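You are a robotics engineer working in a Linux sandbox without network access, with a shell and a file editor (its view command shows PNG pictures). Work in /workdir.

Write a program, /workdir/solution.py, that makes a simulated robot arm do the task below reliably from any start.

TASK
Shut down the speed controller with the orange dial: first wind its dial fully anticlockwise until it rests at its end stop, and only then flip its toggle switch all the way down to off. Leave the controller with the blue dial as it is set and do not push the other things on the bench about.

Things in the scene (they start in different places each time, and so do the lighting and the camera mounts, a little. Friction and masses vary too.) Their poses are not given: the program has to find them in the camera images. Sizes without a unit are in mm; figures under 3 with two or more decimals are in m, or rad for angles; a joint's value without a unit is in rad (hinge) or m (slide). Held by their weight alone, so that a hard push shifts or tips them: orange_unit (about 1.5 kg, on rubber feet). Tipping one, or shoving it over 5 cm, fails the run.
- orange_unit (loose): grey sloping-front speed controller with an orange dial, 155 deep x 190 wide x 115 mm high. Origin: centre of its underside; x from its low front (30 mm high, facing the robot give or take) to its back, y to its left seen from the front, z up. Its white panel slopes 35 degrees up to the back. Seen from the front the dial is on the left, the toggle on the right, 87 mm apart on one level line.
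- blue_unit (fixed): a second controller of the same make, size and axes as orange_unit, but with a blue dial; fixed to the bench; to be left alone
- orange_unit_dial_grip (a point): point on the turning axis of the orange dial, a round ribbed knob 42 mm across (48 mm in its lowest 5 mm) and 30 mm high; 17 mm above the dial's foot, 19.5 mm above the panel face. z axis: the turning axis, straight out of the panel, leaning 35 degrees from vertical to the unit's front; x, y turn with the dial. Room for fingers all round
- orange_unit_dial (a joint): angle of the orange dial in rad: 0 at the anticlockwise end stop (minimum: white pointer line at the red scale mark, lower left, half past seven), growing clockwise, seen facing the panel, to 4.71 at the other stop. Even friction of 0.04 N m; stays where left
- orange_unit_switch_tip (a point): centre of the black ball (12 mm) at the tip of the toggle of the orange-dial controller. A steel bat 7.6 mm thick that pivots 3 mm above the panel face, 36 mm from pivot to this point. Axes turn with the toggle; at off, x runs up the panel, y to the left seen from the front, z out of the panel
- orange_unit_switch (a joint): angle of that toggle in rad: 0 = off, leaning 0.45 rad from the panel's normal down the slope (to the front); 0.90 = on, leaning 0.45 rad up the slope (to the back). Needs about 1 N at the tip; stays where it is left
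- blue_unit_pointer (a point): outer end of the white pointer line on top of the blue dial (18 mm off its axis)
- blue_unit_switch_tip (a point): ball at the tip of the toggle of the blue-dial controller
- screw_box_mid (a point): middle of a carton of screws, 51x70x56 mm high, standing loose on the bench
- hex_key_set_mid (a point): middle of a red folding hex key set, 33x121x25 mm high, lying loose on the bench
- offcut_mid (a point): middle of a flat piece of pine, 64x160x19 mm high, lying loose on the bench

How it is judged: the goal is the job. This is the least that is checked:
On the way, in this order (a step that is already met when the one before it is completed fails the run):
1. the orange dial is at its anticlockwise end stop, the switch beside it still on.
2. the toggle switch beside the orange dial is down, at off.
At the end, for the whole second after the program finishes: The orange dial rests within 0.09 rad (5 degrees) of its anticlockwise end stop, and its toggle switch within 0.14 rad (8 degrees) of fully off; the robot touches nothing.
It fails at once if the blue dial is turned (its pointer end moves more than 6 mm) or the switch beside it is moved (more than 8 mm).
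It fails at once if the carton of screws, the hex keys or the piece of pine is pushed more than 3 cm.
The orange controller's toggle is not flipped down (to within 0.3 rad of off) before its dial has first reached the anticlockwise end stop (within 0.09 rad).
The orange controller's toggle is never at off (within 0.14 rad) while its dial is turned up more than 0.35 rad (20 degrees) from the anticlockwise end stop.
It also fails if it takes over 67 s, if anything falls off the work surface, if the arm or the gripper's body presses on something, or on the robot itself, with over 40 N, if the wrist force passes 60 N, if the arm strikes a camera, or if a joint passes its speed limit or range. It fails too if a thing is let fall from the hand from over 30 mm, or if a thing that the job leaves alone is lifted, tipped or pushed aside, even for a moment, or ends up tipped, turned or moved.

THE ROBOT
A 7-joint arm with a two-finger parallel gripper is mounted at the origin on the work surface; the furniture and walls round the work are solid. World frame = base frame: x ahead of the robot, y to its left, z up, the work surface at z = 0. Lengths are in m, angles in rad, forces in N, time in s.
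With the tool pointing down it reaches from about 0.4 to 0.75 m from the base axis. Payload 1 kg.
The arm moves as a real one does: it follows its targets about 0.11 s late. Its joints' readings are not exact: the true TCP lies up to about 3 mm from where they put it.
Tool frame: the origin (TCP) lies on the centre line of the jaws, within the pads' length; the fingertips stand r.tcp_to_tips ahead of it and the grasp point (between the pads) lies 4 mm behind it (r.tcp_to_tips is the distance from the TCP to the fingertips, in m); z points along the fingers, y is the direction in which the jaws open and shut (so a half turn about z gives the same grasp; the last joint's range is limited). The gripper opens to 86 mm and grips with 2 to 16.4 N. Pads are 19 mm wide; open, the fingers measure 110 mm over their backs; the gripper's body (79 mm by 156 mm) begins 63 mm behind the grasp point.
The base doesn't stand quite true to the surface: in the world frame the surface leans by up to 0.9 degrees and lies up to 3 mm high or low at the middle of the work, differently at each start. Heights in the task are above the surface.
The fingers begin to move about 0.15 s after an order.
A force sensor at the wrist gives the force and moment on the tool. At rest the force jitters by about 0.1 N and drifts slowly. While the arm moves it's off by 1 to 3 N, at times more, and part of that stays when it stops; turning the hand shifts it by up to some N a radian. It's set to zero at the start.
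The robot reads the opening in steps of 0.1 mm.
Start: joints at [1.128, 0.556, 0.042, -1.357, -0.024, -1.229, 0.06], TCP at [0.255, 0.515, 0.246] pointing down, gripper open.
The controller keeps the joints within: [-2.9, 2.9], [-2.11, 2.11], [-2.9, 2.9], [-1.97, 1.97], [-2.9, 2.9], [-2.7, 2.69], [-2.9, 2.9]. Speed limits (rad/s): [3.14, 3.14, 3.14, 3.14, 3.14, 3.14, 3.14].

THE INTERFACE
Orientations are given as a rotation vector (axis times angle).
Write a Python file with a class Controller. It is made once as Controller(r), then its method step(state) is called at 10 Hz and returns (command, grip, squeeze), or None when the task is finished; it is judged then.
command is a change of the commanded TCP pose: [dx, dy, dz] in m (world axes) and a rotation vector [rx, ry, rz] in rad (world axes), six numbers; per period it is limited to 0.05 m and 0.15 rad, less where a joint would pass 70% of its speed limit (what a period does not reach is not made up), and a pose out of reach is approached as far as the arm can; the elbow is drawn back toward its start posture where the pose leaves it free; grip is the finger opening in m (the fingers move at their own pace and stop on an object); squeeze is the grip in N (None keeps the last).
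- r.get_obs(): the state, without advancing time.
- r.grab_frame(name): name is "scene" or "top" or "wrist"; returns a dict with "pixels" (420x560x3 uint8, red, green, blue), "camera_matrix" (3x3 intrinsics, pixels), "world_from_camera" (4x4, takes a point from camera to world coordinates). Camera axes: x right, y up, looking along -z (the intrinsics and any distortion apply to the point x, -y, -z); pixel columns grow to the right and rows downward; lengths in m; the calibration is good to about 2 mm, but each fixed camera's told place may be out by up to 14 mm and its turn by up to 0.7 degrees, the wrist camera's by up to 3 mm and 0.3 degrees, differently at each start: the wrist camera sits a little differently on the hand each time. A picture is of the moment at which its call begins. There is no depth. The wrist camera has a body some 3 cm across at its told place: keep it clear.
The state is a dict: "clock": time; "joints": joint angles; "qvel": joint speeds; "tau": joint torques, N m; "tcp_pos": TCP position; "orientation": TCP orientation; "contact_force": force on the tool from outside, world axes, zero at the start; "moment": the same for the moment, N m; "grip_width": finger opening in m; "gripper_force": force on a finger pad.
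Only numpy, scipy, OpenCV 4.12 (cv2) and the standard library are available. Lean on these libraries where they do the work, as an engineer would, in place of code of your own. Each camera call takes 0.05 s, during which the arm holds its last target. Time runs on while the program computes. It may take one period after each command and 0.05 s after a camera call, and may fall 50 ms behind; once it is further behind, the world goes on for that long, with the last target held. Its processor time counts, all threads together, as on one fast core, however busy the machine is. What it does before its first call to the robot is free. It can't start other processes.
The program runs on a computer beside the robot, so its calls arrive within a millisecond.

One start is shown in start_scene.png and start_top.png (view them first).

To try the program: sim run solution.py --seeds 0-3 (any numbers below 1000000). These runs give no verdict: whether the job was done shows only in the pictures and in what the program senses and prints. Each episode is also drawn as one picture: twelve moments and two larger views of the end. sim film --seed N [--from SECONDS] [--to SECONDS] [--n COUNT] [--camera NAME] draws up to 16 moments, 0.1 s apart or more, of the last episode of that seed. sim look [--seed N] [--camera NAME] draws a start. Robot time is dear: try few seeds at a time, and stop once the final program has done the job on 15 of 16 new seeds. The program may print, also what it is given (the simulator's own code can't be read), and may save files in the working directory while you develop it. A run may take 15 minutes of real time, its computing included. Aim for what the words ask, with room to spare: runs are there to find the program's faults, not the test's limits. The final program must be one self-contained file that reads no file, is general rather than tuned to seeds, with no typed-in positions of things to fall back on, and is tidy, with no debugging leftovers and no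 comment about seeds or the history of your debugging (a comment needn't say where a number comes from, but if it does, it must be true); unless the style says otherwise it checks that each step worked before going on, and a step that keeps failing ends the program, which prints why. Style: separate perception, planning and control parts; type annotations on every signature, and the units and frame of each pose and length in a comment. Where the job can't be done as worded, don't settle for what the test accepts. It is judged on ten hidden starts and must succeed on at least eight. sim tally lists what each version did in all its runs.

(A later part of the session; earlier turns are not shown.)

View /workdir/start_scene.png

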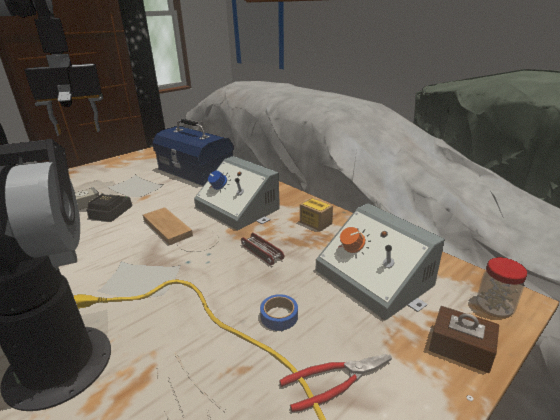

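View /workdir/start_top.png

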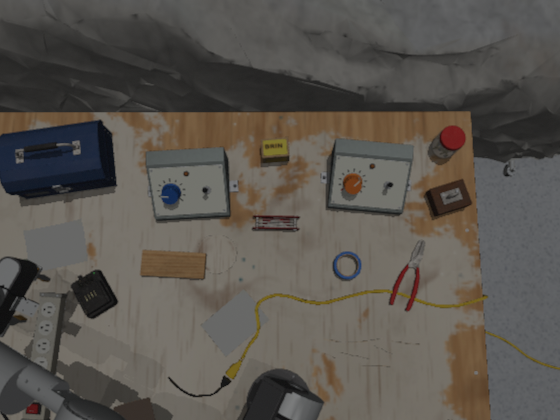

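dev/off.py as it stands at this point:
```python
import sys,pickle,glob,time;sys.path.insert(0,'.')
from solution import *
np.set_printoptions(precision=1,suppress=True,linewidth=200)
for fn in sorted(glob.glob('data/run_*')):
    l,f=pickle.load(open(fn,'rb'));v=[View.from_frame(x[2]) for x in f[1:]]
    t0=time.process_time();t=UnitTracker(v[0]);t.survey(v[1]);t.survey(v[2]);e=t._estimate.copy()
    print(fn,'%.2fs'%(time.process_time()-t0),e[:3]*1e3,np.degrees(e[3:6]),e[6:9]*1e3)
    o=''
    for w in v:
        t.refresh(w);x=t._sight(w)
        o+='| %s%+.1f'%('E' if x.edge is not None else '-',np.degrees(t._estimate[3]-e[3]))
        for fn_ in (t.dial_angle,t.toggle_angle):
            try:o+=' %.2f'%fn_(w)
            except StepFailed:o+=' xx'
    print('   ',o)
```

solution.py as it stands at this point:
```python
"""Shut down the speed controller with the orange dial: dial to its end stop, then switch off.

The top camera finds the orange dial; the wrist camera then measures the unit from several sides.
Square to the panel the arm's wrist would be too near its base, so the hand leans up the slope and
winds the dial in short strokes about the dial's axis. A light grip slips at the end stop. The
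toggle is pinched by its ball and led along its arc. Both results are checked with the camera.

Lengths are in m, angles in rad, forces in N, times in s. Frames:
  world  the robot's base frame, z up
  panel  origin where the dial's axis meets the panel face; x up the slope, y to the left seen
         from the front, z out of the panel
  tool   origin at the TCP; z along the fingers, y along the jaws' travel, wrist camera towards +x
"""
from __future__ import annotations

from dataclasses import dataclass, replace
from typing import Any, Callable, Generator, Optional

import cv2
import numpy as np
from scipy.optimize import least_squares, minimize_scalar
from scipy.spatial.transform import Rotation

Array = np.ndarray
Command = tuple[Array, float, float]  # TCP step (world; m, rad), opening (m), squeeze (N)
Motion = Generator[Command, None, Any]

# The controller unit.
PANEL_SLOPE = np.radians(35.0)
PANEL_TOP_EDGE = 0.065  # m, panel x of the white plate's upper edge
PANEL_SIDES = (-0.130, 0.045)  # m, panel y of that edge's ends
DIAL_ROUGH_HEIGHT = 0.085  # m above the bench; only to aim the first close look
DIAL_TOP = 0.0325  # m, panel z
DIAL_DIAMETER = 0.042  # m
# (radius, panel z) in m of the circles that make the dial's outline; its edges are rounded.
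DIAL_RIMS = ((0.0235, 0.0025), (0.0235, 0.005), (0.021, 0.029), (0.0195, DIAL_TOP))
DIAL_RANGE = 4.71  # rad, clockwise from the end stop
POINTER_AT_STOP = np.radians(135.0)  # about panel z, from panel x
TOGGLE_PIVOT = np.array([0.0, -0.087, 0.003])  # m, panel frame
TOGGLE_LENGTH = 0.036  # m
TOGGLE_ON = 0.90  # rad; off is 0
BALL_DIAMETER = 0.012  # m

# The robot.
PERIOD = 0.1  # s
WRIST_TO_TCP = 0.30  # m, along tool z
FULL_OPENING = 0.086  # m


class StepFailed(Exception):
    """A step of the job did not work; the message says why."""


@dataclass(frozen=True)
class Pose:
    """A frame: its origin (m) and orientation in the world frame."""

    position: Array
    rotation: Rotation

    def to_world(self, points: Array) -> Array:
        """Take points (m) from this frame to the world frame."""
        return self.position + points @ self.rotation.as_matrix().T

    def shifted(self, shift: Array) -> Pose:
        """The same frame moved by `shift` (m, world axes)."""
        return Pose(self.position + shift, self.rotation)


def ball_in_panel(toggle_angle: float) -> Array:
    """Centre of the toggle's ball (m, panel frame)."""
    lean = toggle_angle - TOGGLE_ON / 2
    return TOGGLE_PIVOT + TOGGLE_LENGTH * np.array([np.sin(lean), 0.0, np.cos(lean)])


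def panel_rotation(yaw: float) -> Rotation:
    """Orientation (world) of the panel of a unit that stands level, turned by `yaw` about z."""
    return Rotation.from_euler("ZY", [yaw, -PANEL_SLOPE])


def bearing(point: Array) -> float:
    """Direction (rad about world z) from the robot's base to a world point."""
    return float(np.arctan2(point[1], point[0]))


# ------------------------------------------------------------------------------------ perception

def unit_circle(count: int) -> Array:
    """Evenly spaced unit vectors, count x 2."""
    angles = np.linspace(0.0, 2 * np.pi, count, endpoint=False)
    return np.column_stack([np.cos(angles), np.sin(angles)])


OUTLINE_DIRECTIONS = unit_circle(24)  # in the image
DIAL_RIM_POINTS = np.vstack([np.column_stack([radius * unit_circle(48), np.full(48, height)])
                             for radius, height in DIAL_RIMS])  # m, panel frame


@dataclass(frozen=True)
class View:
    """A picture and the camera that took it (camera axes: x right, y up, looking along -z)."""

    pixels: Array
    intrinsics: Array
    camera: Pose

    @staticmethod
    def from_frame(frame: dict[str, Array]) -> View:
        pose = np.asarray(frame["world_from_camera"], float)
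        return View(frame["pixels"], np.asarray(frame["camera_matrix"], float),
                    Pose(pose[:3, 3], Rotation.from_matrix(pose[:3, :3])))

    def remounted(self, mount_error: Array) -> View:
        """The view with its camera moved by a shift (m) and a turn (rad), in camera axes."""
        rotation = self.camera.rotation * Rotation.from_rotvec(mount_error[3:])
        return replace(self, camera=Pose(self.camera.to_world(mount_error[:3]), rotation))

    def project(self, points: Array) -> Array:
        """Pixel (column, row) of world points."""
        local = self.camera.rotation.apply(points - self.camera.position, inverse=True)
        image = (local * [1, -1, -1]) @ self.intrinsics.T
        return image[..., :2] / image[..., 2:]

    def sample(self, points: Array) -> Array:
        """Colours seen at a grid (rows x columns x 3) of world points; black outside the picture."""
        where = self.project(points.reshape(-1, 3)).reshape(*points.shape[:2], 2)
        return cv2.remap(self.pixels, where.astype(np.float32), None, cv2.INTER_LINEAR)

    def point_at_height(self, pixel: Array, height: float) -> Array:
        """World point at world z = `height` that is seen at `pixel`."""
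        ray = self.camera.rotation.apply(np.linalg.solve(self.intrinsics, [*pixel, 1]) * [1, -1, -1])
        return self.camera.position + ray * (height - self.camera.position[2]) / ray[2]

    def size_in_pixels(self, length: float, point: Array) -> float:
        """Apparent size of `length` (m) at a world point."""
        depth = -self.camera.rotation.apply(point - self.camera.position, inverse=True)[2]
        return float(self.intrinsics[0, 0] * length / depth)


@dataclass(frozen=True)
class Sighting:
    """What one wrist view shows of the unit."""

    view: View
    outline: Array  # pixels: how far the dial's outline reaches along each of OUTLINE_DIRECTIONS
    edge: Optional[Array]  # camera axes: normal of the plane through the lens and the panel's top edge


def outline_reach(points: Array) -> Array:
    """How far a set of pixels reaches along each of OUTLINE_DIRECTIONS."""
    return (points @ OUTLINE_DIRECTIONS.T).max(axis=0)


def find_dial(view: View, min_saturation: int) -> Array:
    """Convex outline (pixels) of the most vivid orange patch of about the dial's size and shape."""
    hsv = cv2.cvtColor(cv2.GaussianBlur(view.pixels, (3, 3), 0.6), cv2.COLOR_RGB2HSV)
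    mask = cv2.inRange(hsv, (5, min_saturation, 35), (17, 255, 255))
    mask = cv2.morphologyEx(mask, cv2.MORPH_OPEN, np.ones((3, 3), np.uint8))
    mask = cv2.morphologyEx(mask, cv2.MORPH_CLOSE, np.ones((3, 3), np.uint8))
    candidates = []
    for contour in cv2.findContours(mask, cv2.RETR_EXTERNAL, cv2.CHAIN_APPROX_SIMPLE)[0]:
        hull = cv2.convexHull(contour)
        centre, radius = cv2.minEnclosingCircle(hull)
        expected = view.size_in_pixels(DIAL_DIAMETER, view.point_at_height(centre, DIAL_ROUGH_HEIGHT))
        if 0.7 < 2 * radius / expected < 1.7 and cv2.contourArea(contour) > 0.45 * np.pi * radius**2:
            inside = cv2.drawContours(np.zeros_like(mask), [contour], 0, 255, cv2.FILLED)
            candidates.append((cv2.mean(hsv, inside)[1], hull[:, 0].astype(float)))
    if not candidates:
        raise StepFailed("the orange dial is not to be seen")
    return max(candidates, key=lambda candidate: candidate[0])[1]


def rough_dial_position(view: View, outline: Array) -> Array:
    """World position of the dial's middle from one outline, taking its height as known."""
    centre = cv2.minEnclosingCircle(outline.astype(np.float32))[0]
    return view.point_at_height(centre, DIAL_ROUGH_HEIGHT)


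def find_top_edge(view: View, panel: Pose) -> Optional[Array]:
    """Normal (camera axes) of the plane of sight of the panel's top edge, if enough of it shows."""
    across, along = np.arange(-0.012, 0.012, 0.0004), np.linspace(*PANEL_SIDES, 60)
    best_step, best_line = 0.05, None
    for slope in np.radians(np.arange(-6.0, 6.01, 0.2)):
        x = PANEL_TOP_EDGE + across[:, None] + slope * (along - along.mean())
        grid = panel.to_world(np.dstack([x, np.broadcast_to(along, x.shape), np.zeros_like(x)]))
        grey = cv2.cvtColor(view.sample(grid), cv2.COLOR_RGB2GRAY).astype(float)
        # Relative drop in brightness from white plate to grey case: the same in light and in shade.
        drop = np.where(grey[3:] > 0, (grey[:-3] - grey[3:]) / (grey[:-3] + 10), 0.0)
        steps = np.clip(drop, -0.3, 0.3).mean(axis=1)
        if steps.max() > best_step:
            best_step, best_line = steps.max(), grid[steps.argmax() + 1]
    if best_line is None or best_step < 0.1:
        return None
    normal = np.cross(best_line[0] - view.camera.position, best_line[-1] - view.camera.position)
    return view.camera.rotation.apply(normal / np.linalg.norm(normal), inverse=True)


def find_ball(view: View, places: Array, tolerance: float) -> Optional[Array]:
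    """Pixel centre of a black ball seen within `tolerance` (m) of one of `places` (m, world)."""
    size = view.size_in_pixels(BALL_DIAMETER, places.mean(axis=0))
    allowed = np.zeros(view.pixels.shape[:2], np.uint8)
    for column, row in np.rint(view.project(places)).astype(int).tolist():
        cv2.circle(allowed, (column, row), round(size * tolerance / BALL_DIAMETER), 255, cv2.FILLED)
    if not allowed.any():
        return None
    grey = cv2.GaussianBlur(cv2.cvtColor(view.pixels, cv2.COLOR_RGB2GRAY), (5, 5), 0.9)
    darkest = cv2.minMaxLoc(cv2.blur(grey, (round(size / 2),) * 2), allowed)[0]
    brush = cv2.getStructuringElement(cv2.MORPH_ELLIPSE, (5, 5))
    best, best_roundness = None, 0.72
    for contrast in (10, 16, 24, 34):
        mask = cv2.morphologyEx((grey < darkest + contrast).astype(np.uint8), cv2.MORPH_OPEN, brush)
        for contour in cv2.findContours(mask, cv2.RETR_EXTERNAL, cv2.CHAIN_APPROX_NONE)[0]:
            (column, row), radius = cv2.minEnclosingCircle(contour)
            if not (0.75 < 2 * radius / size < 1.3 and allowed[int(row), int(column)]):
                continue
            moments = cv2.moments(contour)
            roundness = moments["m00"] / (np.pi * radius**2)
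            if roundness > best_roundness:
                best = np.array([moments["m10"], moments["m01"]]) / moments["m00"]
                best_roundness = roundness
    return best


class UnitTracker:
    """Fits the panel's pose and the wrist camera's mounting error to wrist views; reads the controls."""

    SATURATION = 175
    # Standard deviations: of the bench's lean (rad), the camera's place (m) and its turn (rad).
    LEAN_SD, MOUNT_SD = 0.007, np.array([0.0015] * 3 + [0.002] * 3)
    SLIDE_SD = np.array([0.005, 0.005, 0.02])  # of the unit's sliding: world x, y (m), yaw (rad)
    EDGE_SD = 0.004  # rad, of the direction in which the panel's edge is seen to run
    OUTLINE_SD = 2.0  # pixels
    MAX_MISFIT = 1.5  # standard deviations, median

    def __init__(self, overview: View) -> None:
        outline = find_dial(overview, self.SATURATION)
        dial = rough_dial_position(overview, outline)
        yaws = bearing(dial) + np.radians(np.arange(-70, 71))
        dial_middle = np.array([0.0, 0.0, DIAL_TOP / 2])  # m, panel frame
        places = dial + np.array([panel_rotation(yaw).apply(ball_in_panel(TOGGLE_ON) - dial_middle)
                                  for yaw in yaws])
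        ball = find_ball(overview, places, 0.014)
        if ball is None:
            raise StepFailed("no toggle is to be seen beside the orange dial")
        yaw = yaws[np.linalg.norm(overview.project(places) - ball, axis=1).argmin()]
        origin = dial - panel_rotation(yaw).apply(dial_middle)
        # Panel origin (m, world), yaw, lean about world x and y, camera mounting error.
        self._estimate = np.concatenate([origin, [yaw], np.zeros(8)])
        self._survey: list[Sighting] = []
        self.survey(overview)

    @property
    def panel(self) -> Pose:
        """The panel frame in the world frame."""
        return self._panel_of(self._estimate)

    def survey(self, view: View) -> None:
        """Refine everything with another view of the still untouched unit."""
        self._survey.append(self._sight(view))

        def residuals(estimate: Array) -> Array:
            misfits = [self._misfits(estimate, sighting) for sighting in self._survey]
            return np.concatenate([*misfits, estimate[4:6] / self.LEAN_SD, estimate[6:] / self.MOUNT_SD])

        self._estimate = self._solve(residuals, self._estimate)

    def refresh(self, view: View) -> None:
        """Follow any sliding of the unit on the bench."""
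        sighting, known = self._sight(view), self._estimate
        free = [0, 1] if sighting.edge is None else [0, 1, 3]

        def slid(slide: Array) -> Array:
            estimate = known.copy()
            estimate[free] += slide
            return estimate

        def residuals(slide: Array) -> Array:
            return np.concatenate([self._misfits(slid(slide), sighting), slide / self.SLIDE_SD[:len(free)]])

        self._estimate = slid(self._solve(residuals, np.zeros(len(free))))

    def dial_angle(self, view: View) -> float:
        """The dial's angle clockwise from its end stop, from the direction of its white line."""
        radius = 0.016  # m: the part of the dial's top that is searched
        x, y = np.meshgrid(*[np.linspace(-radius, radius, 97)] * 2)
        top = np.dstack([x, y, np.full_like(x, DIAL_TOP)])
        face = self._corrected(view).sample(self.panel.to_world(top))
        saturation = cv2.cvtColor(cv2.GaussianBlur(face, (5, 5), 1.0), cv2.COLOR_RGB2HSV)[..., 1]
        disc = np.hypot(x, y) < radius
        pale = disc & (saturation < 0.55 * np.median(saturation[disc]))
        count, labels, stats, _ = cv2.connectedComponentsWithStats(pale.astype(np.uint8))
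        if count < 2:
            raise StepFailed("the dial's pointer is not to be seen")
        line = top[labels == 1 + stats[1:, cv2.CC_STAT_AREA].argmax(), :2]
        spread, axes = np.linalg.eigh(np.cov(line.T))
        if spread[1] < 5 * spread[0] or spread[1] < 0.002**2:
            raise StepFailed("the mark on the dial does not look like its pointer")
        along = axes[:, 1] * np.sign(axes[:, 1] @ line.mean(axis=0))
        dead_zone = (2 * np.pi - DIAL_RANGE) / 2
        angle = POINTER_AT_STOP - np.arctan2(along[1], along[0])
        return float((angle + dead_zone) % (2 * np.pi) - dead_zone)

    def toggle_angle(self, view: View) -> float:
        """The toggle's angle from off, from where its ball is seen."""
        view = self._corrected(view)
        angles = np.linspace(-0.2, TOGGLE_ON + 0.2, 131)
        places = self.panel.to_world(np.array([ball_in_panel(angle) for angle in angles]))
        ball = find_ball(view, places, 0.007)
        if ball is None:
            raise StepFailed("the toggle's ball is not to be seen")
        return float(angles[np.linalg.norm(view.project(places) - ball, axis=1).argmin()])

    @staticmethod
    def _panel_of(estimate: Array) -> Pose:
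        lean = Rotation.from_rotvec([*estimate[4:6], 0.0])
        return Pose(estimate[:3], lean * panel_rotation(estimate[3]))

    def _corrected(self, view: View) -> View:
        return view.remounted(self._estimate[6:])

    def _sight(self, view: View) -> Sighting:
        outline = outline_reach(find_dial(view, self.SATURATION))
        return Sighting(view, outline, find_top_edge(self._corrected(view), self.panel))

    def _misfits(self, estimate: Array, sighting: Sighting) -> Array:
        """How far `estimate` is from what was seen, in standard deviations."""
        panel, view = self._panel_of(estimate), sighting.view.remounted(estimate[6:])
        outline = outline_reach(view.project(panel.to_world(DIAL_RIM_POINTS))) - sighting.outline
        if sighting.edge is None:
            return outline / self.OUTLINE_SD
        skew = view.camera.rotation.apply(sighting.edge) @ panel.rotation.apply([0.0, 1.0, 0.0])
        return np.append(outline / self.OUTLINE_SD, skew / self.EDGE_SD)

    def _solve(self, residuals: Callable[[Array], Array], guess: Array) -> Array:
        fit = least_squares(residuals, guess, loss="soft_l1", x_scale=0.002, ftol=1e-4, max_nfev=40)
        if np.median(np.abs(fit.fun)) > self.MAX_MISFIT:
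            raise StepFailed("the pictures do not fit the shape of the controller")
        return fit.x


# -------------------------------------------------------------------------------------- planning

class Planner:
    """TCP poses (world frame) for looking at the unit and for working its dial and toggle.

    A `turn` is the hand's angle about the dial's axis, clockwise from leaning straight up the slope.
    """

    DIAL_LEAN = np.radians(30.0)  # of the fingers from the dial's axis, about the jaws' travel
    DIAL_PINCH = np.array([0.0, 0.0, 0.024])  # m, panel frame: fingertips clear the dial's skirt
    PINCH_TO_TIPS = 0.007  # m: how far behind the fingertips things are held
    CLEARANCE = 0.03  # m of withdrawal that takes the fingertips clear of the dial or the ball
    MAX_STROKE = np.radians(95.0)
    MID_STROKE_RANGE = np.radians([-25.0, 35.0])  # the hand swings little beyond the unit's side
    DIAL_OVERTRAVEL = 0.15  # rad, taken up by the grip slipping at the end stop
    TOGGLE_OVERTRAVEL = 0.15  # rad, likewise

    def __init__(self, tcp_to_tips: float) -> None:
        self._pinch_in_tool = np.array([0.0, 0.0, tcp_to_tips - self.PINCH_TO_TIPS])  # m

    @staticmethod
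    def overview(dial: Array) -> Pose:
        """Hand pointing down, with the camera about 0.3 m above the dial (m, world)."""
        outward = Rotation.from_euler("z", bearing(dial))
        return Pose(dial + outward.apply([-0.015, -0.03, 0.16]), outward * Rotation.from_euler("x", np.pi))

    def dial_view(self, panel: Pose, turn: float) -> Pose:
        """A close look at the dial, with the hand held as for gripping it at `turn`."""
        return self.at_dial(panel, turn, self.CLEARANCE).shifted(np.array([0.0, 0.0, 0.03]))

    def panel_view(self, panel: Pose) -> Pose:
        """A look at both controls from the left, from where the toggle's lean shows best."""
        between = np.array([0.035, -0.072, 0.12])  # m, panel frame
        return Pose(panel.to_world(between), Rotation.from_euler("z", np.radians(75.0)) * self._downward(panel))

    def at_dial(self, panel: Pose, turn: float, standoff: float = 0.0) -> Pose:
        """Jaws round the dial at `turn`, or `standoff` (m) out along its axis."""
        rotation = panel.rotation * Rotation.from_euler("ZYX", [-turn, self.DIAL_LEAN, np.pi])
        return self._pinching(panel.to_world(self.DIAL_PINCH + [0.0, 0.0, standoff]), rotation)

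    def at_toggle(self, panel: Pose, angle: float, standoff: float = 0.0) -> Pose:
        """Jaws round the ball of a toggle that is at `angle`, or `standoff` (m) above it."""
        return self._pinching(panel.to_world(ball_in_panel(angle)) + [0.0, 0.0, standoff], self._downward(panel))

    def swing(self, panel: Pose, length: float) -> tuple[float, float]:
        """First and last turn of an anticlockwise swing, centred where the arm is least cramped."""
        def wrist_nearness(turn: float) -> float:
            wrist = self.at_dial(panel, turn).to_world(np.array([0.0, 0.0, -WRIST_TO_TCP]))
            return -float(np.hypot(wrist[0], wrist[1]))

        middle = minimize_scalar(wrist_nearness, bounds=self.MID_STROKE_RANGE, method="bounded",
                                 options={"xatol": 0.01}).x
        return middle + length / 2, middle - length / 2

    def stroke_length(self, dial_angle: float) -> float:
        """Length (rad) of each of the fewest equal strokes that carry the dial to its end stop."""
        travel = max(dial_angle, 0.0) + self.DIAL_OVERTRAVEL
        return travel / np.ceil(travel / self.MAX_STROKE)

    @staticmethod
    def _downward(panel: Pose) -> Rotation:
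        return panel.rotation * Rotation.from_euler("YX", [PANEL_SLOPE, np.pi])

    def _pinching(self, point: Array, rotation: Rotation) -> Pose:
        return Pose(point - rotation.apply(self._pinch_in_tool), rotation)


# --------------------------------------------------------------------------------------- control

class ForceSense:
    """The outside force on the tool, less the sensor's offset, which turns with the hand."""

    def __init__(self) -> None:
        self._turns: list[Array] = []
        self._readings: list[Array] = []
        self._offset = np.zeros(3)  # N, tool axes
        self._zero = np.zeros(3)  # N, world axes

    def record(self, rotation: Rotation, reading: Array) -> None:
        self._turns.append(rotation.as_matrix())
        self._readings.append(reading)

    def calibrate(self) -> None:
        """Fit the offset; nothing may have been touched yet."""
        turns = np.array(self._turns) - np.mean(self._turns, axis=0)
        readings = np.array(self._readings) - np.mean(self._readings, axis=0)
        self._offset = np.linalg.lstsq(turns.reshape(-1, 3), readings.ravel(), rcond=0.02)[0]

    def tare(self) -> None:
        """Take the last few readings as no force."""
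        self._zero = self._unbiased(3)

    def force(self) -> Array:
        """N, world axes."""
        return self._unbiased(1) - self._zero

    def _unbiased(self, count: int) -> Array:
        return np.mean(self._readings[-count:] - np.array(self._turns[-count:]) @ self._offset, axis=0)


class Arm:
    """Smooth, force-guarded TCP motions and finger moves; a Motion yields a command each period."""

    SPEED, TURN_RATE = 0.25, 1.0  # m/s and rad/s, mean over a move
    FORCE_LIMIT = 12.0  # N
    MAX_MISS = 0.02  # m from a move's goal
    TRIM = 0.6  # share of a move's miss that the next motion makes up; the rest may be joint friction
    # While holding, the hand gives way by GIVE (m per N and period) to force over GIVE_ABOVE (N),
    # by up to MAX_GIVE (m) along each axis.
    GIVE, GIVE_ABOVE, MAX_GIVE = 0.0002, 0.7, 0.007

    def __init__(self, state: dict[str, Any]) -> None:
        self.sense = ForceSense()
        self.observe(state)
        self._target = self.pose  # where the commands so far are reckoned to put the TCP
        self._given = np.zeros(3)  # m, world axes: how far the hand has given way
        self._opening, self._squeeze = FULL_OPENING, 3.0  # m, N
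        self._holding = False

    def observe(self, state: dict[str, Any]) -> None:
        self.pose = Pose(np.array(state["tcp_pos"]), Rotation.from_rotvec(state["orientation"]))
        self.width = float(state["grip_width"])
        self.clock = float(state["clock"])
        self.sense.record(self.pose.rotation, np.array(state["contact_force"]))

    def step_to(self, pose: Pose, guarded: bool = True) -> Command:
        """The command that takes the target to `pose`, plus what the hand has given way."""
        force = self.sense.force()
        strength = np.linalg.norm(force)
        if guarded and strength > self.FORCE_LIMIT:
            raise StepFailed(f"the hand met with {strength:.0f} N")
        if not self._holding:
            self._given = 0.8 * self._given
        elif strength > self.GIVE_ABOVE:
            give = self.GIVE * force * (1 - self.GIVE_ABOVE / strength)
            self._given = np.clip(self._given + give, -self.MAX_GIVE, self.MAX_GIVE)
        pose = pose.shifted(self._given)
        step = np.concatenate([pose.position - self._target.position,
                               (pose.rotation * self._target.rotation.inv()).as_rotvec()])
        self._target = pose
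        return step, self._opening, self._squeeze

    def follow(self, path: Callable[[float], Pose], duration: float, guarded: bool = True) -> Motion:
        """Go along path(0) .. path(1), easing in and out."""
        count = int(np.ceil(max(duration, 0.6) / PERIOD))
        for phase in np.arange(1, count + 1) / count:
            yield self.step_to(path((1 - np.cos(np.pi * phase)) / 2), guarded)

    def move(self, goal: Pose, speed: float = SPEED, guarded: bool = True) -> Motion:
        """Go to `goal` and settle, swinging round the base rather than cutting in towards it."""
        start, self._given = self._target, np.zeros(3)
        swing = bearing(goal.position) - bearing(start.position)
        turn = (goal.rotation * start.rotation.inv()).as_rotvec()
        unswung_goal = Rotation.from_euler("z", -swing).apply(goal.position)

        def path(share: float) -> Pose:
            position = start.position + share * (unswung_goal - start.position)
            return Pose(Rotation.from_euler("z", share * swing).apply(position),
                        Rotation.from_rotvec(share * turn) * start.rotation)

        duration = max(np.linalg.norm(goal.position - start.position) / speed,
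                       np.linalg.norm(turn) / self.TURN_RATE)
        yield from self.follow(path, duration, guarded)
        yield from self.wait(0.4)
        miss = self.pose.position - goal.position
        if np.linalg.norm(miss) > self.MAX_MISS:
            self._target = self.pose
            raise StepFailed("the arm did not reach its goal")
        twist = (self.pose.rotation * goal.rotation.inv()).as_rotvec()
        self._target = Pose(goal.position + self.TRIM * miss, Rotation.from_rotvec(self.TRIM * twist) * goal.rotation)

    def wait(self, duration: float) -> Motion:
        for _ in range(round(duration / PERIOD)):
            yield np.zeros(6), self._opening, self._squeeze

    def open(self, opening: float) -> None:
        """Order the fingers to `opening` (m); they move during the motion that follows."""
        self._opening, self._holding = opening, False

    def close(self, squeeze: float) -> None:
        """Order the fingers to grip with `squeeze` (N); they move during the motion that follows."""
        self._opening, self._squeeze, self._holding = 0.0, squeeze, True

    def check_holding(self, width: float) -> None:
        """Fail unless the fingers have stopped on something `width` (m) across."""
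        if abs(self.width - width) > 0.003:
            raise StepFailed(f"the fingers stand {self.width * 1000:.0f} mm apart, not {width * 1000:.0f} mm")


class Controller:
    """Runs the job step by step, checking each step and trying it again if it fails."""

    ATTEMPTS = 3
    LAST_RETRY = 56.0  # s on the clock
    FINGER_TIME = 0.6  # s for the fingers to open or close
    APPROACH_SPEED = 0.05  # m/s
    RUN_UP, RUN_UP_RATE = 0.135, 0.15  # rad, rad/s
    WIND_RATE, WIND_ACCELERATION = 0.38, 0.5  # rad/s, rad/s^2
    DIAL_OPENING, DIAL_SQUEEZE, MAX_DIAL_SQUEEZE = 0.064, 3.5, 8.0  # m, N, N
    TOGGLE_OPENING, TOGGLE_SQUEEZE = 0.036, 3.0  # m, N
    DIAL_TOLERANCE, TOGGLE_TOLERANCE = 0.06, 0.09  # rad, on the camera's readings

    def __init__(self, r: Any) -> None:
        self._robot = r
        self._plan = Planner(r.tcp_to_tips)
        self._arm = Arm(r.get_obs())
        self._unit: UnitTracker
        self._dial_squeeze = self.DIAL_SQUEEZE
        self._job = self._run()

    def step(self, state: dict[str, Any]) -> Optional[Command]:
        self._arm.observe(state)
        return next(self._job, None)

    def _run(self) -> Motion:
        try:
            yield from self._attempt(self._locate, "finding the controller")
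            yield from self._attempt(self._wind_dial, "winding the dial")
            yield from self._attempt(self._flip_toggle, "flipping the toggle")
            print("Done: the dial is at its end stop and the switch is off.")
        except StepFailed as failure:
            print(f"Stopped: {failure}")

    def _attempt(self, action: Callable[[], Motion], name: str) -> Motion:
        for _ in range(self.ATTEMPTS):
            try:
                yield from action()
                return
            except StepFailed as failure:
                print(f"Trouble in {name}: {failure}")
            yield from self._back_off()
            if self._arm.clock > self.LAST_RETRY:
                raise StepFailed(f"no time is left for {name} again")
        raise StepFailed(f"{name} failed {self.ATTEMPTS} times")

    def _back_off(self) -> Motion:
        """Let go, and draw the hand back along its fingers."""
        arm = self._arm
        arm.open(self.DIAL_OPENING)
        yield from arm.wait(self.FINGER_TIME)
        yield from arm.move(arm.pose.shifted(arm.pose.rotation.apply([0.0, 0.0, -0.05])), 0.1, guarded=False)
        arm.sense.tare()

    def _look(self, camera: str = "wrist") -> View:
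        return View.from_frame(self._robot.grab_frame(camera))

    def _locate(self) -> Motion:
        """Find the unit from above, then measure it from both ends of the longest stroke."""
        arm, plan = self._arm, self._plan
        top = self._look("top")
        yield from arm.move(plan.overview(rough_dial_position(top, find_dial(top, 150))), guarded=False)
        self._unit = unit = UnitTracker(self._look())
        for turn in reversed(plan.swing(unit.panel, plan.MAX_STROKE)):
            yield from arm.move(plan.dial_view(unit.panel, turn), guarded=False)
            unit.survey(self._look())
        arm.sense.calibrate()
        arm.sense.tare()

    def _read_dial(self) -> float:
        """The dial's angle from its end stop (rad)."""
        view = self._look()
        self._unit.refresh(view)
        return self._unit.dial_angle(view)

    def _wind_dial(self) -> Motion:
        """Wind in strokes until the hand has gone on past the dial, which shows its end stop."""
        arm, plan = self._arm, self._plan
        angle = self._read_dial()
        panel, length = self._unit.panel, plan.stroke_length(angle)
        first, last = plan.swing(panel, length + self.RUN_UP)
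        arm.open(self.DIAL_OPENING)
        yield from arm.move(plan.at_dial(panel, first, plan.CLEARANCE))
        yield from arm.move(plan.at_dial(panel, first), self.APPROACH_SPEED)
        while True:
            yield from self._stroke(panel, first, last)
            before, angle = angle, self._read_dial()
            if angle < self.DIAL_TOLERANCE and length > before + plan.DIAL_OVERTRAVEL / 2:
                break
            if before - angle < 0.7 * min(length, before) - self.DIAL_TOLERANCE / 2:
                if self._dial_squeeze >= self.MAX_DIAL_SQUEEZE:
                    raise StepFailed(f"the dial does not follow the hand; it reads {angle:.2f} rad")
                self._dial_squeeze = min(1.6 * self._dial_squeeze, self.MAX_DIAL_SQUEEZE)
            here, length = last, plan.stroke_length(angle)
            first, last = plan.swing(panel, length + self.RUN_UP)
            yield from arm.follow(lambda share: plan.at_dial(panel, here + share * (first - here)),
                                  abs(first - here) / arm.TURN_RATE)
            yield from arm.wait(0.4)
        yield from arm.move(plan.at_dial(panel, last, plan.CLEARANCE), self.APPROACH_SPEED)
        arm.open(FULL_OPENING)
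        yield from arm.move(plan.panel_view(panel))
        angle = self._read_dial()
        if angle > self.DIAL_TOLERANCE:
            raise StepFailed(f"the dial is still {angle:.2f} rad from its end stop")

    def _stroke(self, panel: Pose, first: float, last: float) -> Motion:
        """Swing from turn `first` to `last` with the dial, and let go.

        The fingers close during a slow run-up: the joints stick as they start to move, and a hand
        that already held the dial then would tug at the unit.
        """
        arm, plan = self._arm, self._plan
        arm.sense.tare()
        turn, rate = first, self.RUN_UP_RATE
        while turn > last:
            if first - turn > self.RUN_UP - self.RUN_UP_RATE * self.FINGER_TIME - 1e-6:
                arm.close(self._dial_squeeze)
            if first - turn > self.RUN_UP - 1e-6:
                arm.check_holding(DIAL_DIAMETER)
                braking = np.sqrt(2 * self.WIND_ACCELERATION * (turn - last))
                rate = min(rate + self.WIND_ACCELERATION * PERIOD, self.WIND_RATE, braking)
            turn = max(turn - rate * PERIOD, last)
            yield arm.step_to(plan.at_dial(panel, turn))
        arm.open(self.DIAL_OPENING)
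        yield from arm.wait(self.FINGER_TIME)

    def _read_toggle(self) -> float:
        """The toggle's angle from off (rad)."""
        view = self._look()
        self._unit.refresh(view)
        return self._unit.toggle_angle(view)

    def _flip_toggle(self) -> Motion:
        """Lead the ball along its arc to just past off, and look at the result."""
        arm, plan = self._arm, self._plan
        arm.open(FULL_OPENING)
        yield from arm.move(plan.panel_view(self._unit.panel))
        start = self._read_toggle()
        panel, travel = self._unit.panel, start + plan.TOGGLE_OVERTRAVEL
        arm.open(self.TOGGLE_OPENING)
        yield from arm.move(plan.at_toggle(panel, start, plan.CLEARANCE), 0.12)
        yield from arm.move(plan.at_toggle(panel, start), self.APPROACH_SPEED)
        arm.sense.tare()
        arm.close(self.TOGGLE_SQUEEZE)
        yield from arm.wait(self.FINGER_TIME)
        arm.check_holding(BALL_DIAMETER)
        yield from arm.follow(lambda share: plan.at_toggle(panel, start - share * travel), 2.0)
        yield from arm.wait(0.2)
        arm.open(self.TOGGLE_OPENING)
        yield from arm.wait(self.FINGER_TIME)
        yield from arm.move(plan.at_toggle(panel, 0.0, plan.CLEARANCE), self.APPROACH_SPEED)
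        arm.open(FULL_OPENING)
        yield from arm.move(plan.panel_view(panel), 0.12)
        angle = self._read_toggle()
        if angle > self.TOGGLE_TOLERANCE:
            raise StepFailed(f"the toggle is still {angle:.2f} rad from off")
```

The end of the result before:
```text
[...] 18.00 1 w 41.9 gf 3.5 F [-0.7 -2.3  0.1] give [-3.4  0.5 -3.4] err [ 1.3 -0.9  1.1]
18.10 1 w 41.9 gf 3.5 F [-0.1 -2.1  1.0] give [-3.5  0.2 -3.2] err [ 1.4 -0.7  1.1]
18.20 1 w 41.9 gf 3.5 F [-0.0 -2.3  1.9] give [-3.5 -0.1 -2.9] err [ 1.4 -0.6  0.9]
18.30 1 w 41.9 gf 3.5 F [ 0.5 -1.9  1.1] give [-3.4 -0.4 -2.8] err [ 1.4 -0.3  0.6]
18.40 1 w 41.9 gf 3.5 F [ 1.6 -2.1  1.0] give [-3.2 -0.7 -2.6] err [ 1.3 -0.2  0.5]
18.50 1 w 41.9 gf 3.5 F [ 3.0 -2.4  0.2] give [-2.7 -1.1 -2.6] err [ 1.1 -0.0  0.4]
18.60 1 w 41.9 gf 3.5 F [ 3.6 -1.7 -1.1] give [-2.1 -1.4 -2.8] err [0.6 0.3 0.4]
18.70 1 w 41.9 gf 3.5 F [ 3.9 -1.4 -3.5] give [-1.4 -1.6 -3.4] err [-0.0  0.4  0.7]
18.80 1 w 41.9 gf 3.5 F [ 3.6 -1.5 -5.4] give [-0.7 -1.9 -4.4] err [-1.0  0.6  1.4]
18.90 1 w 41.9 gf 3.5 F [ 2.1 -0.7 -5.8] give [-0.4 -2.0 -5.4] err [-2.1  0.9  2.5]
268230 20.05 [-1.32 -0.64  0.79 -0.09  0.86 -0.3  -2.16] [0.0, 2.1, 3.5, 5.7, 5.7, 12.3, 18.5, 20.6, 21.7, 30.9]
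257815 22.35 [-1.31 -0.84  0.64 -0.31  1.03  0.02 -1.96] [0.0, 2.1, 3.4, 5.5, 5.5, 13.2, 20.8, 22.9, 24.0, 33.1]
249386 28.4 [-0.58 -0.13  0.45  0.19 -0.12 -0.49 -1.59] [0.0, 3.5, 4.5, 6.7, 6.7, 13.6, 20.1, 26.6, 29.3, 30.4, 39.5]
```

```bash
cd /workdir; mkdir -p looks; for s in $(seq 100 169); do p=$(sim look --seed $s --camera top | awk '{print $2}'); mv $p looks/t$s.png; done
cat > dev/sat.py <<'E'
import sys,pickle,glob;sys.path.insert(0,'.')
from solution import *
np.set_printoptions(precision=3,suppress=True,linewidth=200)
f=pickle.load(open('data/s0.pkl','rb'))['top'];out=[]
for fn in sorted(glob.glob('looks/t*')):
    v=View.from_frame(dict(f,pixels=cv2.imread(fn)[...,::-1].copy()));r=[]
    for th in (175,150,130,110):
        try:o=find_dial(v,th);r.append(tuple(o.mean(0).round().astype(int).tolist()))
        except StepFailed:r.append(None)
    c=next(x for x in r if x);h=cv2.cvtColor(v.pixels,cv2.COLOR_RGB2HSV)[c[1]-6:c[1]+7,c[0]-6:c[0]+7].reshape(-1,3)
    m=np.median(h,0);out.append(v.pixels[c[1]-35:c[1]+35,c[0]-35:c[0]+35,::-1])
    if None in r or np.ptp(r,axis=0).max()>4 or m[1]<185 or not 9<m[0]<15: print(fn,r,m)
cv2.imwrite('m.png',cv2.resize(np.vstack([np.hstack(out[i:i+10]) for i in range(0,70,10)]),None,fx=2,fy=2))
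for fn in sorted(glob.glob('data/run_*')):
    l,f=pickle.load(open(fn,'rb'));v=[View.from_frame(x[2]) for x in f[1:]]
    t=UnitTracker(v[0]);t.survey(v[1]);t.survey(v[2]);o=[];H=[]
    for w in v:
        P=t._corrected(w).project(t.panel.to_world(DIAL_RIM_POINTS));m=np.zeros((420,560),np.uint8);cv2.fillConvexPoly(m,cv2.convexHull(P.astype(np.int32)),1)
        m=cv2.erode(m,np.ones((9,9)));h=cv2.cvtColor(cv2.GaussianBlur(w.pixels,(3,3),.6),cv2.COLOR_RGB2HSV)[m>0];o.append(int(np.percentile(h[:,1],20)));H.append(np.percentile(h[:,0],[10,90]))
    print(fn,o,np.min(H),np.max(H))
E
python3 dev/sat.py
```

View /workdir/m.png

```text
looks/t100.png [None, (166, 191), (168, 192), (168, 190)] [ 11. 167. 119.]
looks/t102.png [None, (185, 202), (186, 202), (186, 202)] [ 11. 169. 105.]
looks/t111.png [(197, 213), (197, 213), (197, 211), (198, 211)] [ 12. 184. 154.]
looks/t113.png [None, (189, 201), (190, 199), (191, 200)] [ 11. 173. 111.]
looks/t116.png [None, (164, 209), (165, 209), (165, 209)] [ 11. 174. 119.]
looks/t119.png [None, (165, 181), (166, 179), (167, 178)] [ 11. 169. 113.]
looks/t121.png [None, (180, 193), (181, 190), (181, 191)] [ 10. 170. 121.]
looks/t122.png [None, (178, 178), (179, 176), (180, 176)] [ 10. 167. 116.]
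looks/t125.png [None, (185, 173), (188, 169), (187, 170)] [ 11. 169. 120.]
looks/t127.png [(195, 208), (195, 205), (195, 207), (194, 206)] [ 11. 182. 123.]
looks/t133.png [None, (183, 185), (182, 184), (183, 184)] [ 10. 171. 118.]
looks/t135.png [(192, 189), (191, 189), (193, 188), (192, 187)] [ 10. 178. 116.]
looks/t138.png [None, (176, 200), (176, 200), (176, 198)] [ 10. 155. 112.]
looks/t139.png [(178, 199), (178, 197), (181, 195), (179, 196)] [ 11. 181. 137.]
looks/t142.png [(341, 196), (339, 194), (340, 193), (338, 193)] [ 12. 179. 124.]
looks/t143.png [(172, 196), (172, 195), (175, 193), (173, 193)] [ 11. 178. 129.]
looks/t144.png [None, (357, 196), (356, 194), (357, 196)] [ 12. 171. 118.]
looks/t146.png [(186, 177), (186, 184), (184, 184), (185, 183)] [ 11. 175. 121.]
looks/t151.png [None, (361, 190), (361, 191), (359, 190)] [ 11. 169. 154.]
looks/t153.png [(179, 185), (178, 182), (178, 183), (178, 184)] [ 10. 179. 119.]
looks/t158.png [None, (337, 194), (335, 191), (336, 191)] [ 10. 169. 118.]
looks/t160.png [None, (360, 199), (359, 199), (358, 197)] [ 13. 170. 114.]
looks/t165.png [None, (180, 191), (179, 191), (179, 191)] [ 11. 167. 124.]
looks/t169.png [None, (177, 195), (176, 193), (177, 193)] [ 11. 162. 112.]
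data/run_249386.pkl [225, 228, 225, 225, 226, 228, 229, 229, 229, 229] 10.0 12.0
data/run_255064.pkl [220, 222, 223, 223, 221, 221, 221, 221, 221] 11.0 12.0
data/run_257815.pkl [227, 229, 226, 226, 226, 227, 230, 230, 230] 11.0 13.0
data/run_257942.pkl [226, 227, 225, 226, 225, 228, 230, 229, 229] 11.0 13.0
data/run_268230.pkl [229, 229, 230, 231, 228, 229, 231, 231, 231] 11.0 14.0
data/run_278712.pkl [225, 224, 222, 222, 220, 220, 227, 227, 227] 12.0 13.0
data/run_284068.pkl [206, 199, 194, 193, 193, 196, 207, 206, 206] 10.0 12.0
data/run_285231.pkl [196, 205, 195, 195, 221, 221, 195, 195, 195] 10.0 12.0
```

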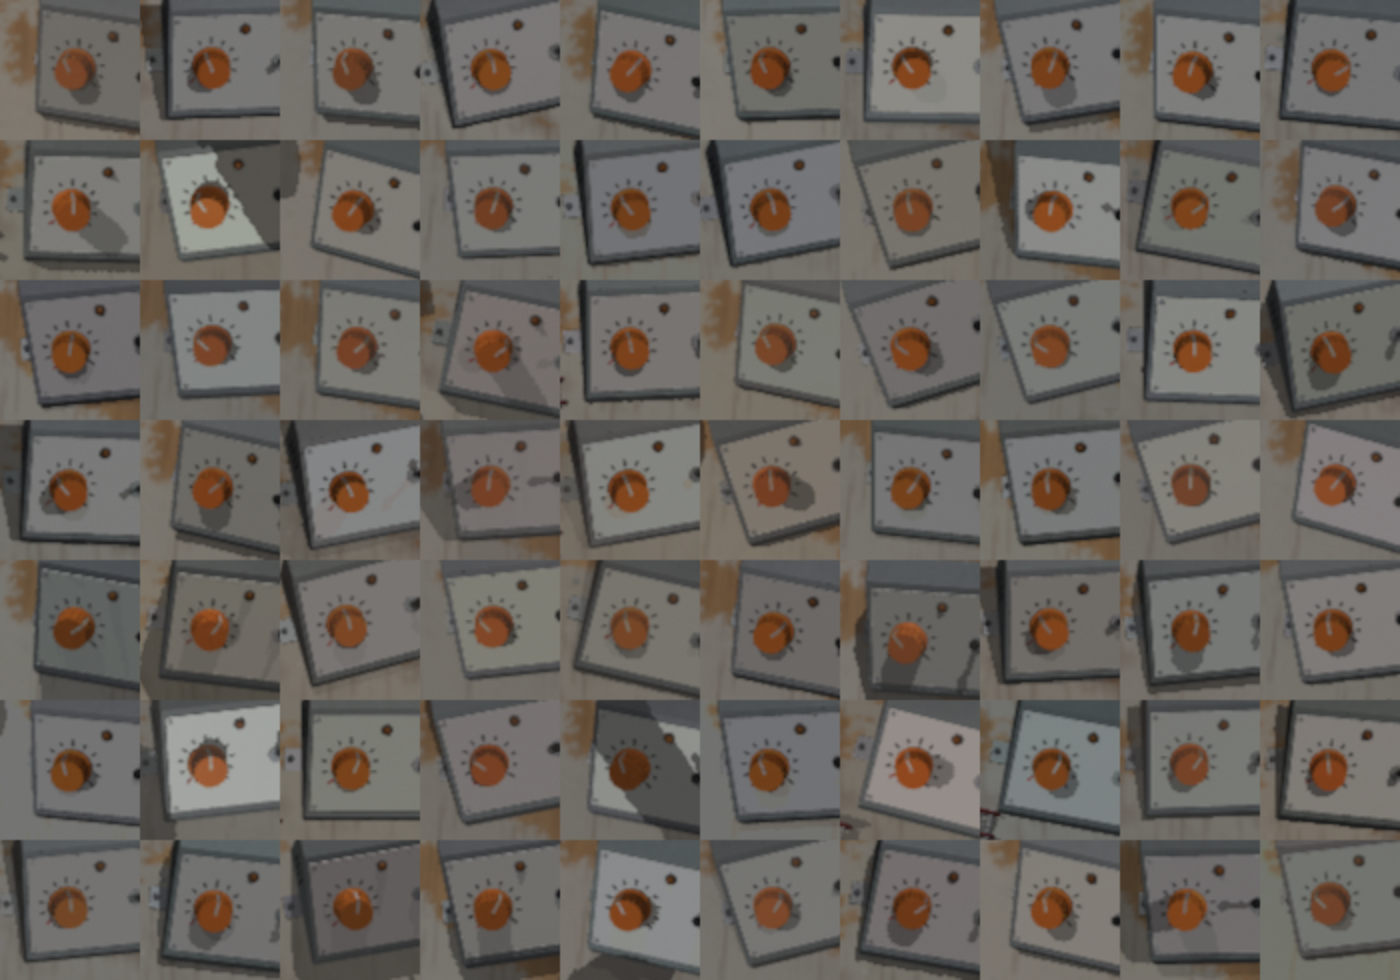

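```bash
cd /workdir; python3 - <<'E'
s=open('solution.py').read()
def rep(a,b):
    global s
    assert s.count(a)==1,a
    s=s.replace(a,b)
def between(a,b,new):
    global s
    i=s.index(a);j=s.index(b,i) if b else len(s)
    s=s[:i]+new+s[j:]
between("def find_dial(","def rough_dial_position",'''def pixels_within(image: Array, outline: Array) -> Array:
    """The values of a one-channel image inside an outline (pixels)."""
    return image[cv2.fillPoly(np.zeros_like(image), [outline], 1) > 0]


def orange_patches(view: View, hsv: Array, min_saturation: float) -> list[Array]:
    """Convex outlines (pixels) of the orange patches of about the dial's size and shape."""
    mask = cv2.inRange(hsv, (5, int(min_saturation), 35), (17, 255, 255))
    mask = cv2.morphologyEx(mask, cv2.MORPH_OPEN, np.ones((3, 3), np.uint8))
    mask = cv2.morphologyEx(mask, cv2.MORPH_CLOSE, np.ones((3, 3), np.uint8))
    patches = []
    for contour in cv2.findContours(mask, cv2.RETR_EXTERNAL, cv2.CHAIN_APPROX_SIMPLE)[0]:
        centre, radius = cv2.minEnclosingCircle(contour)
        expected = view.size_in_pixels(DIAL_DIAMETER, view.point_at_height(centre, DIAL_ROUGH_HEIGHT))
        if 0.7 < 2 * radius / expected < 1.7 and cv2.contourArea(contour) > 0.45 * np.pi * radius**2:
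            patches.append(cv2.convexHull(contour)[:, 0])
    return patches


def find_dial(view: View, near: Optional[Array] = None, tolerance: float = 0.0) -> Array:
    """Outline (pixels) of the orange dial, looked for within `tolerance` (m) of `near` (m, world) if given.

    The dial is more vivid than the stains on the bench, but glare can pale it or a part of it.
    """
    hsv = cv2.cvtColor(cv2.GaussianBlur(view.pixels, (3, 3), 0.6), cv2.COLOR_RGB2HSV)
    saturation = hsv[..., 1].copy()

    def most_vivid(min_saturation: float) -> Optional[Array]:
        patches = orange_patches(view, hsv, min_saturation)
        if near is not None:
            centre, limit = view.project(near), view.size_in_pixels(tolerance, near)
            patches = [patch for patch in patches if np.linalg.norm(cv2.minEnclosingCircle(patch)[0] - centre) < limit]
        return max(patches, key=lambda patch: pixels_within(saturation, patch).mean(), default=None)

    for level in (175, 150, 125):
        patch = most_vivid(level)
        if patch is not None:
            whole = most_vivid(min(level, 0.85 * np.percentile(pixels_within(saturation, patch), 20)))
            return patch if whole is None else whole
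    raise StepFailed("the orange dial is not to be seen")


''')
rep('''    centre = cv2.minEnclosingCircle(outline.astype(np.float32))[0]
    return view.point_at_height(centre, DIAL_ROUGH_HEIGHT)''','''    return view.point_at_height(cv2.minEnclosingCircle(outline)[0], DIAL_ROUGH_HEIGHT)''')
rep("    SATURATION = 175\n","")
rep('''    def __init__(self, overview: View) -> None:
        outline = find_dial(overview, self.SATURATION)
        dial = rough_dial_position(overview, outline)
''','''    def __init__(self, overview: View, rough_dial: Array) -> None:
        """Start from a view of the whole unit; `rough_dial` (m, world) says about where its dial is."""
        dial = rough_dial_position(overview, find_dial(overview, rough_dial, 0.05))
''')
rep('''        dial_middle = np.array([0.0, 0.0, DIAL_TOP / 2])  # m, panel frame
        places = dial + np.array([panel_rotation(yaw).apply(ball_in_panel(TOGGLE_ON) - dial_middle)
                                  for yaw in yaws])
''','''        places = dial + np.array([panel_rotation(yaw).apply(ball_in_panel(TOGGLE_ON) - DIAL_MIDDLE) for yaw in yaws])
''')
rep("apply(dial_middle)","apply(DIAL_MIDDLE)")
rep("DIAL_DIAMETER = 0.042  # m\n","DIAL_MIDDLE = np.array([0.0, 0.0, DIAL_TOP / 2])  # m, panel frame\nDIAL_DIAMETER = 0.042  # m\n")
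rep('''        outline = outline_reach(find_dial(view, self.SATURATION))
        return Sighting(view, outline, find_top_edge(self._corrected(view), self.panel))''','''        corrected = self._corrected(view)
        outline = find_dial(corrected, self.panel.to_world(DIAL_MIDDLE), 0.025)
        return Sighting(view, outline_reach(outline), find_top_edge(corrected, self.panel))''')
between("    def overview(","    def dial_view",'''    def overview(dial: Array, spin: float) -> Pose:
        """Hand pointing down, turned by `spin`, with the camera about 0.3 m above the dial (m, world)."""
        heading = Rotation.from_euler("z", bearing(dial) + spin)
        return Pose(dial + heading.apply([-0.015, -0.03, 0.16]), heading * Rotation.from_euler("x", np.pi))

''')
rep("[0.035, -0.072, 0.12]","[0.038, -0.068, 0.125]")
rep('''        duration = max(np.linalg.norm(goal.position - start.position) / speed,
                       np.linalg.norm(turn) / self.TURN_RATE)''','''        duration = np.hypot(np.linalg.norm(goal.position - start.position) / speed,
                            np.linalg.norm(turn) / self.TURN_RATE)''')
rep("SPEED, TURN_RATE = 0.25, 1.0","SPEED, TURN_RATE = 0.2, 0.9")
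rep('''    ATTEMPTS = 3
''','''    ATTEMPTS, MAX_STROKES = 3, 6
''')
rep('''        self._unit: UnitTracker
''','''        self._rough_dial: Array  # m, world
        self._unit: UnitTracker
        self._overview_spins = cycle((0.0, 0.5, -0.5))  # rad: each attempt looks from another side
''')
rep("from typing import","from itertools import cycle\nfrom typing import")
rep('''            yield from self._attempt(self._locate, "finding the controller")
''','''            yield from self._attempt(self._spot, "finding the orange dial")
            yield from self._attempt(self._survey, "measuring the controller")
''')
rep('''            print("Done''','''            self._check_dial()
            print("Done''')
between("    def _locate(","        for turn in reversed",'''    def _spot(self) -> Motion:
        """Find the dial with the top camera, before the arm comes into its view."""
        yield from self._arm.wait(PERIOD)
        top = self._look("top")
        self._rough_dial = rough_dial_position(top, find_dial(top))

    def _survey(self) -> Motion:
        """Measure the unit from above and from both ends of the longest stroke."""
        arm, plan = self._arm, self._plan
        yield from arm.move(plan.overview(self._rough_dial, next(self._overview_spins)), guarded=False)
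        self._unit = unit = UnitTracker(self._look(), self._rough_dial)
''')
rep('''    def _wind_dial(self)''','''    def _check_dial(self) -> None:
        angle = self._read_dial()
        if abs(angle) > self.DIAL_TOLERANCE:
            raise StepFailed(f"the dial reads {angle:.2f} rad from its end stop")

    def _wind_dial(self)''')
rep('''        angle = self._read_dial()
        if angle > self.DIAL_TOLERANCE:
            raise StepFailed(f"the dial is still {angle:.2f} rad from its end stop")
''','''        self._check_dial()
''')
rep("        while True:\n","        for _ in range(self.MAX_STROKES):\n")
rep('''            yield from arm.wait(0.4)
        yield from arm.move(plan.at_dial(panel, last''','''            yield from arm.wait(0.4)
        else:
            raise StepFailed(f"the dial has not met its end stop after {self.MAX_STROKES} strokes")
        yield from arm.move(plan.at_dial(panel, last''')
rep('''            if before - angle < 0.7 * min(length, before) - self.DIAL_TOLERANCE / 2:
''','''            slipped = before - angle < 0.7 * min(length, before) - self.DIAL_TOLERANCE / 2
            if slipped:
''')
open('solution.py','w').write(s)
E
awk 'length>120{print FILENAME": "FNR}' solution.py
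sed -i 's/t=UnitTracker(v\[0\])/tp=View.from_frame(f[0][2]);t=UnitTracker(v[0],rough_dial_position(tp,find_dial(tp)))/' dev/off.py; python3 dev/off.py
python3 - <<'E'
import sys,pickle,glob;sys.path.insert(0,'.')
from solution import *
f=pickle.load(open('data/s0.pkl','rb'))['top'];P=[]
for fn in sorted(glob.glob('looks/t*')):
    v=View.from_frame(dict(f,pixels=cv2.imread(fn)[...,::-1].copy()));P.append(rough_dial_position(v,find_dial(v)))
P=np.array(P)
for m in (P[:,1]>0,P[:,1]<0):print(m.sum(),P[m].min(0),P[m].max(0))
print([(100+i,P[i].round(3)) for i in np.argsort(np.hypot(P[:,0],P[:,1]))[:5]],100+P[:,1].argmax())
E
```

```text
data/run_249386.pkl 0.12s [ 502.1 -173.8   64.4] [-6.9  0.2 -0. ] [-1.  -0.5  0.7]
    | E+0.0 3.20 0.86| E+0.2 3.20 0.85| E-0.1 3.21 xx| E-0.1 3.21 xx| E+0.2 2.06 0.86| E+0.6 0.95 0.86| E+0.6 -0.01 0.86| E+0.2 -0.00 0.85| E+0.2 -0.00 0.85| E-0.4 -0.00 0.04
data/run_255064.pkl 0.12s [ 494.4 -173.3   67.1] [ 3.5 -0.  -0.1] [-0.5 -0.2  0.4]
    | E-0.0 1.79 0.85| E-0.0 1.78 0.87| E-0.0 1.77 xx| E-0.0 1.77 xx| E+0.2 0.78 0.86| E-0.3 0.01 0.85| E-0.4 0.01 0.85| E-0.7 -0.00 0.87| E-0.6 -0.01 0.01
data/run_257815.pkl 0.12s [524.8 242.4  69.5] [-13.5   0.2  -0.1] [0.1 4.1 0.4]
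    | E-0.1 2.66 0.84| E-0.1 2.65 0.84| E+0.0 2.65 0.83| E-0.1 2.65 0.84| E-0.1 1.23 0.85| E+0.1 0.01 0.84| E-0.1 0.01 0.85| E-0.1 -0.00 0.85| E-0.1 0.01 0.03
data/run_257942.pkl 0.11s [ 521.2 -143.6   69.4] [-8.6 -0.1 -0. ] [ 0.8 -0.   1.2]
    | E-0.2 2.34 0.86| E-0.2 2.35 xx| E+0.1 2.35 0.82| E-0.2 2.35 0.83| E+0.0 1.14 0.86| E-0.2 -0.00 0.87| E-0.2 0.00 0.85| E-0.2 -0.00 0.85| E-0.2 0.00 0.05
data/run_268230.pkl 0.12s [539.1 244.   71.9] [-3.7  0.  -0. ] [-0.2  1.1 -0.5]
    | E+0.0 1.80 0.90| E+0.0 1.79 0.90| E+0.2 1.81 0.89| E+0.2 1.81 0.90| E+0.2 0.84 xx| E+0.2 -0.02 xx| E+0.2 -0.00 0.90| E+0.2 -0.00 0.90| E+0.2 -0.01 0.04
data/run_278712.pkl 0.12s [556.1 241.4  73.9] [-16.    0.2  -0.1] [-0.1  2.3  1. ]
    | E-0.0 3.09 0.83| E+0.0 3.09 0.83| E+0.0 3.10 0.82| E+0.2 3.11 0.81| E-0.4 1.39 0.85| E-0.1 -0.00 0.83| E-0.1 -0.00 0.84| E-0.1 -0.00 0.84| E+0.1 0.00 0.03
data/run_284068.pkl 0.12s [580.3 256.5  69.9] [-13.7  -0.3   0.1] [0.6 0.5 2.4]
    | E-0.2 2.47 0.88| E+0.3 2.46 0.86| E+0.1 2.47 0.86| E+0.1 2.48 0.86| E+0.1 1.11 xx| E+0.1 -0.01 xx| E-0.1 -0.02 0.88| E+0.1 -0.00 0.87| E-0.1 -0.01 0.04
data/run_285231.pkl 0.12s [ 505.3 -179.7   71.2] [16.1 -0.1 -0. ] [1.5 0.7 1.7]
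    | E+0.2 1.66 0.88| E+0.2 1.66 0.88| E-0.4 1.66 xx| E+0.2 1.66 xx| E+0.0 0.67 0.89| E+0.2 -0.01 0.88| E+0.2 -0.00 0.87| E+0.2 -0.00 0.87| E+0.2 -0.01 0.02
40 [0.49080139 0.22552472 0.085     ] [0.59297107 0.30430649 0.085     ]
30 [ 0.47946849 -0.18974689  0.085     ] [ 0.58612457 -0.11148023  0.085     ]
[(np.int64(162), array([ 0.479, -0.161,  0.085])), (np.int64(110), array([ 0.497, -0.126,  0.085])), (np.int64(115), array([ 0.48 , -0.19 ,  0.085])), (np.int64(101), array([ 0.505, -0.119,  0.085])), (np.int64(134), array([ 0.499, -0.157,  0.085]))] 116
```

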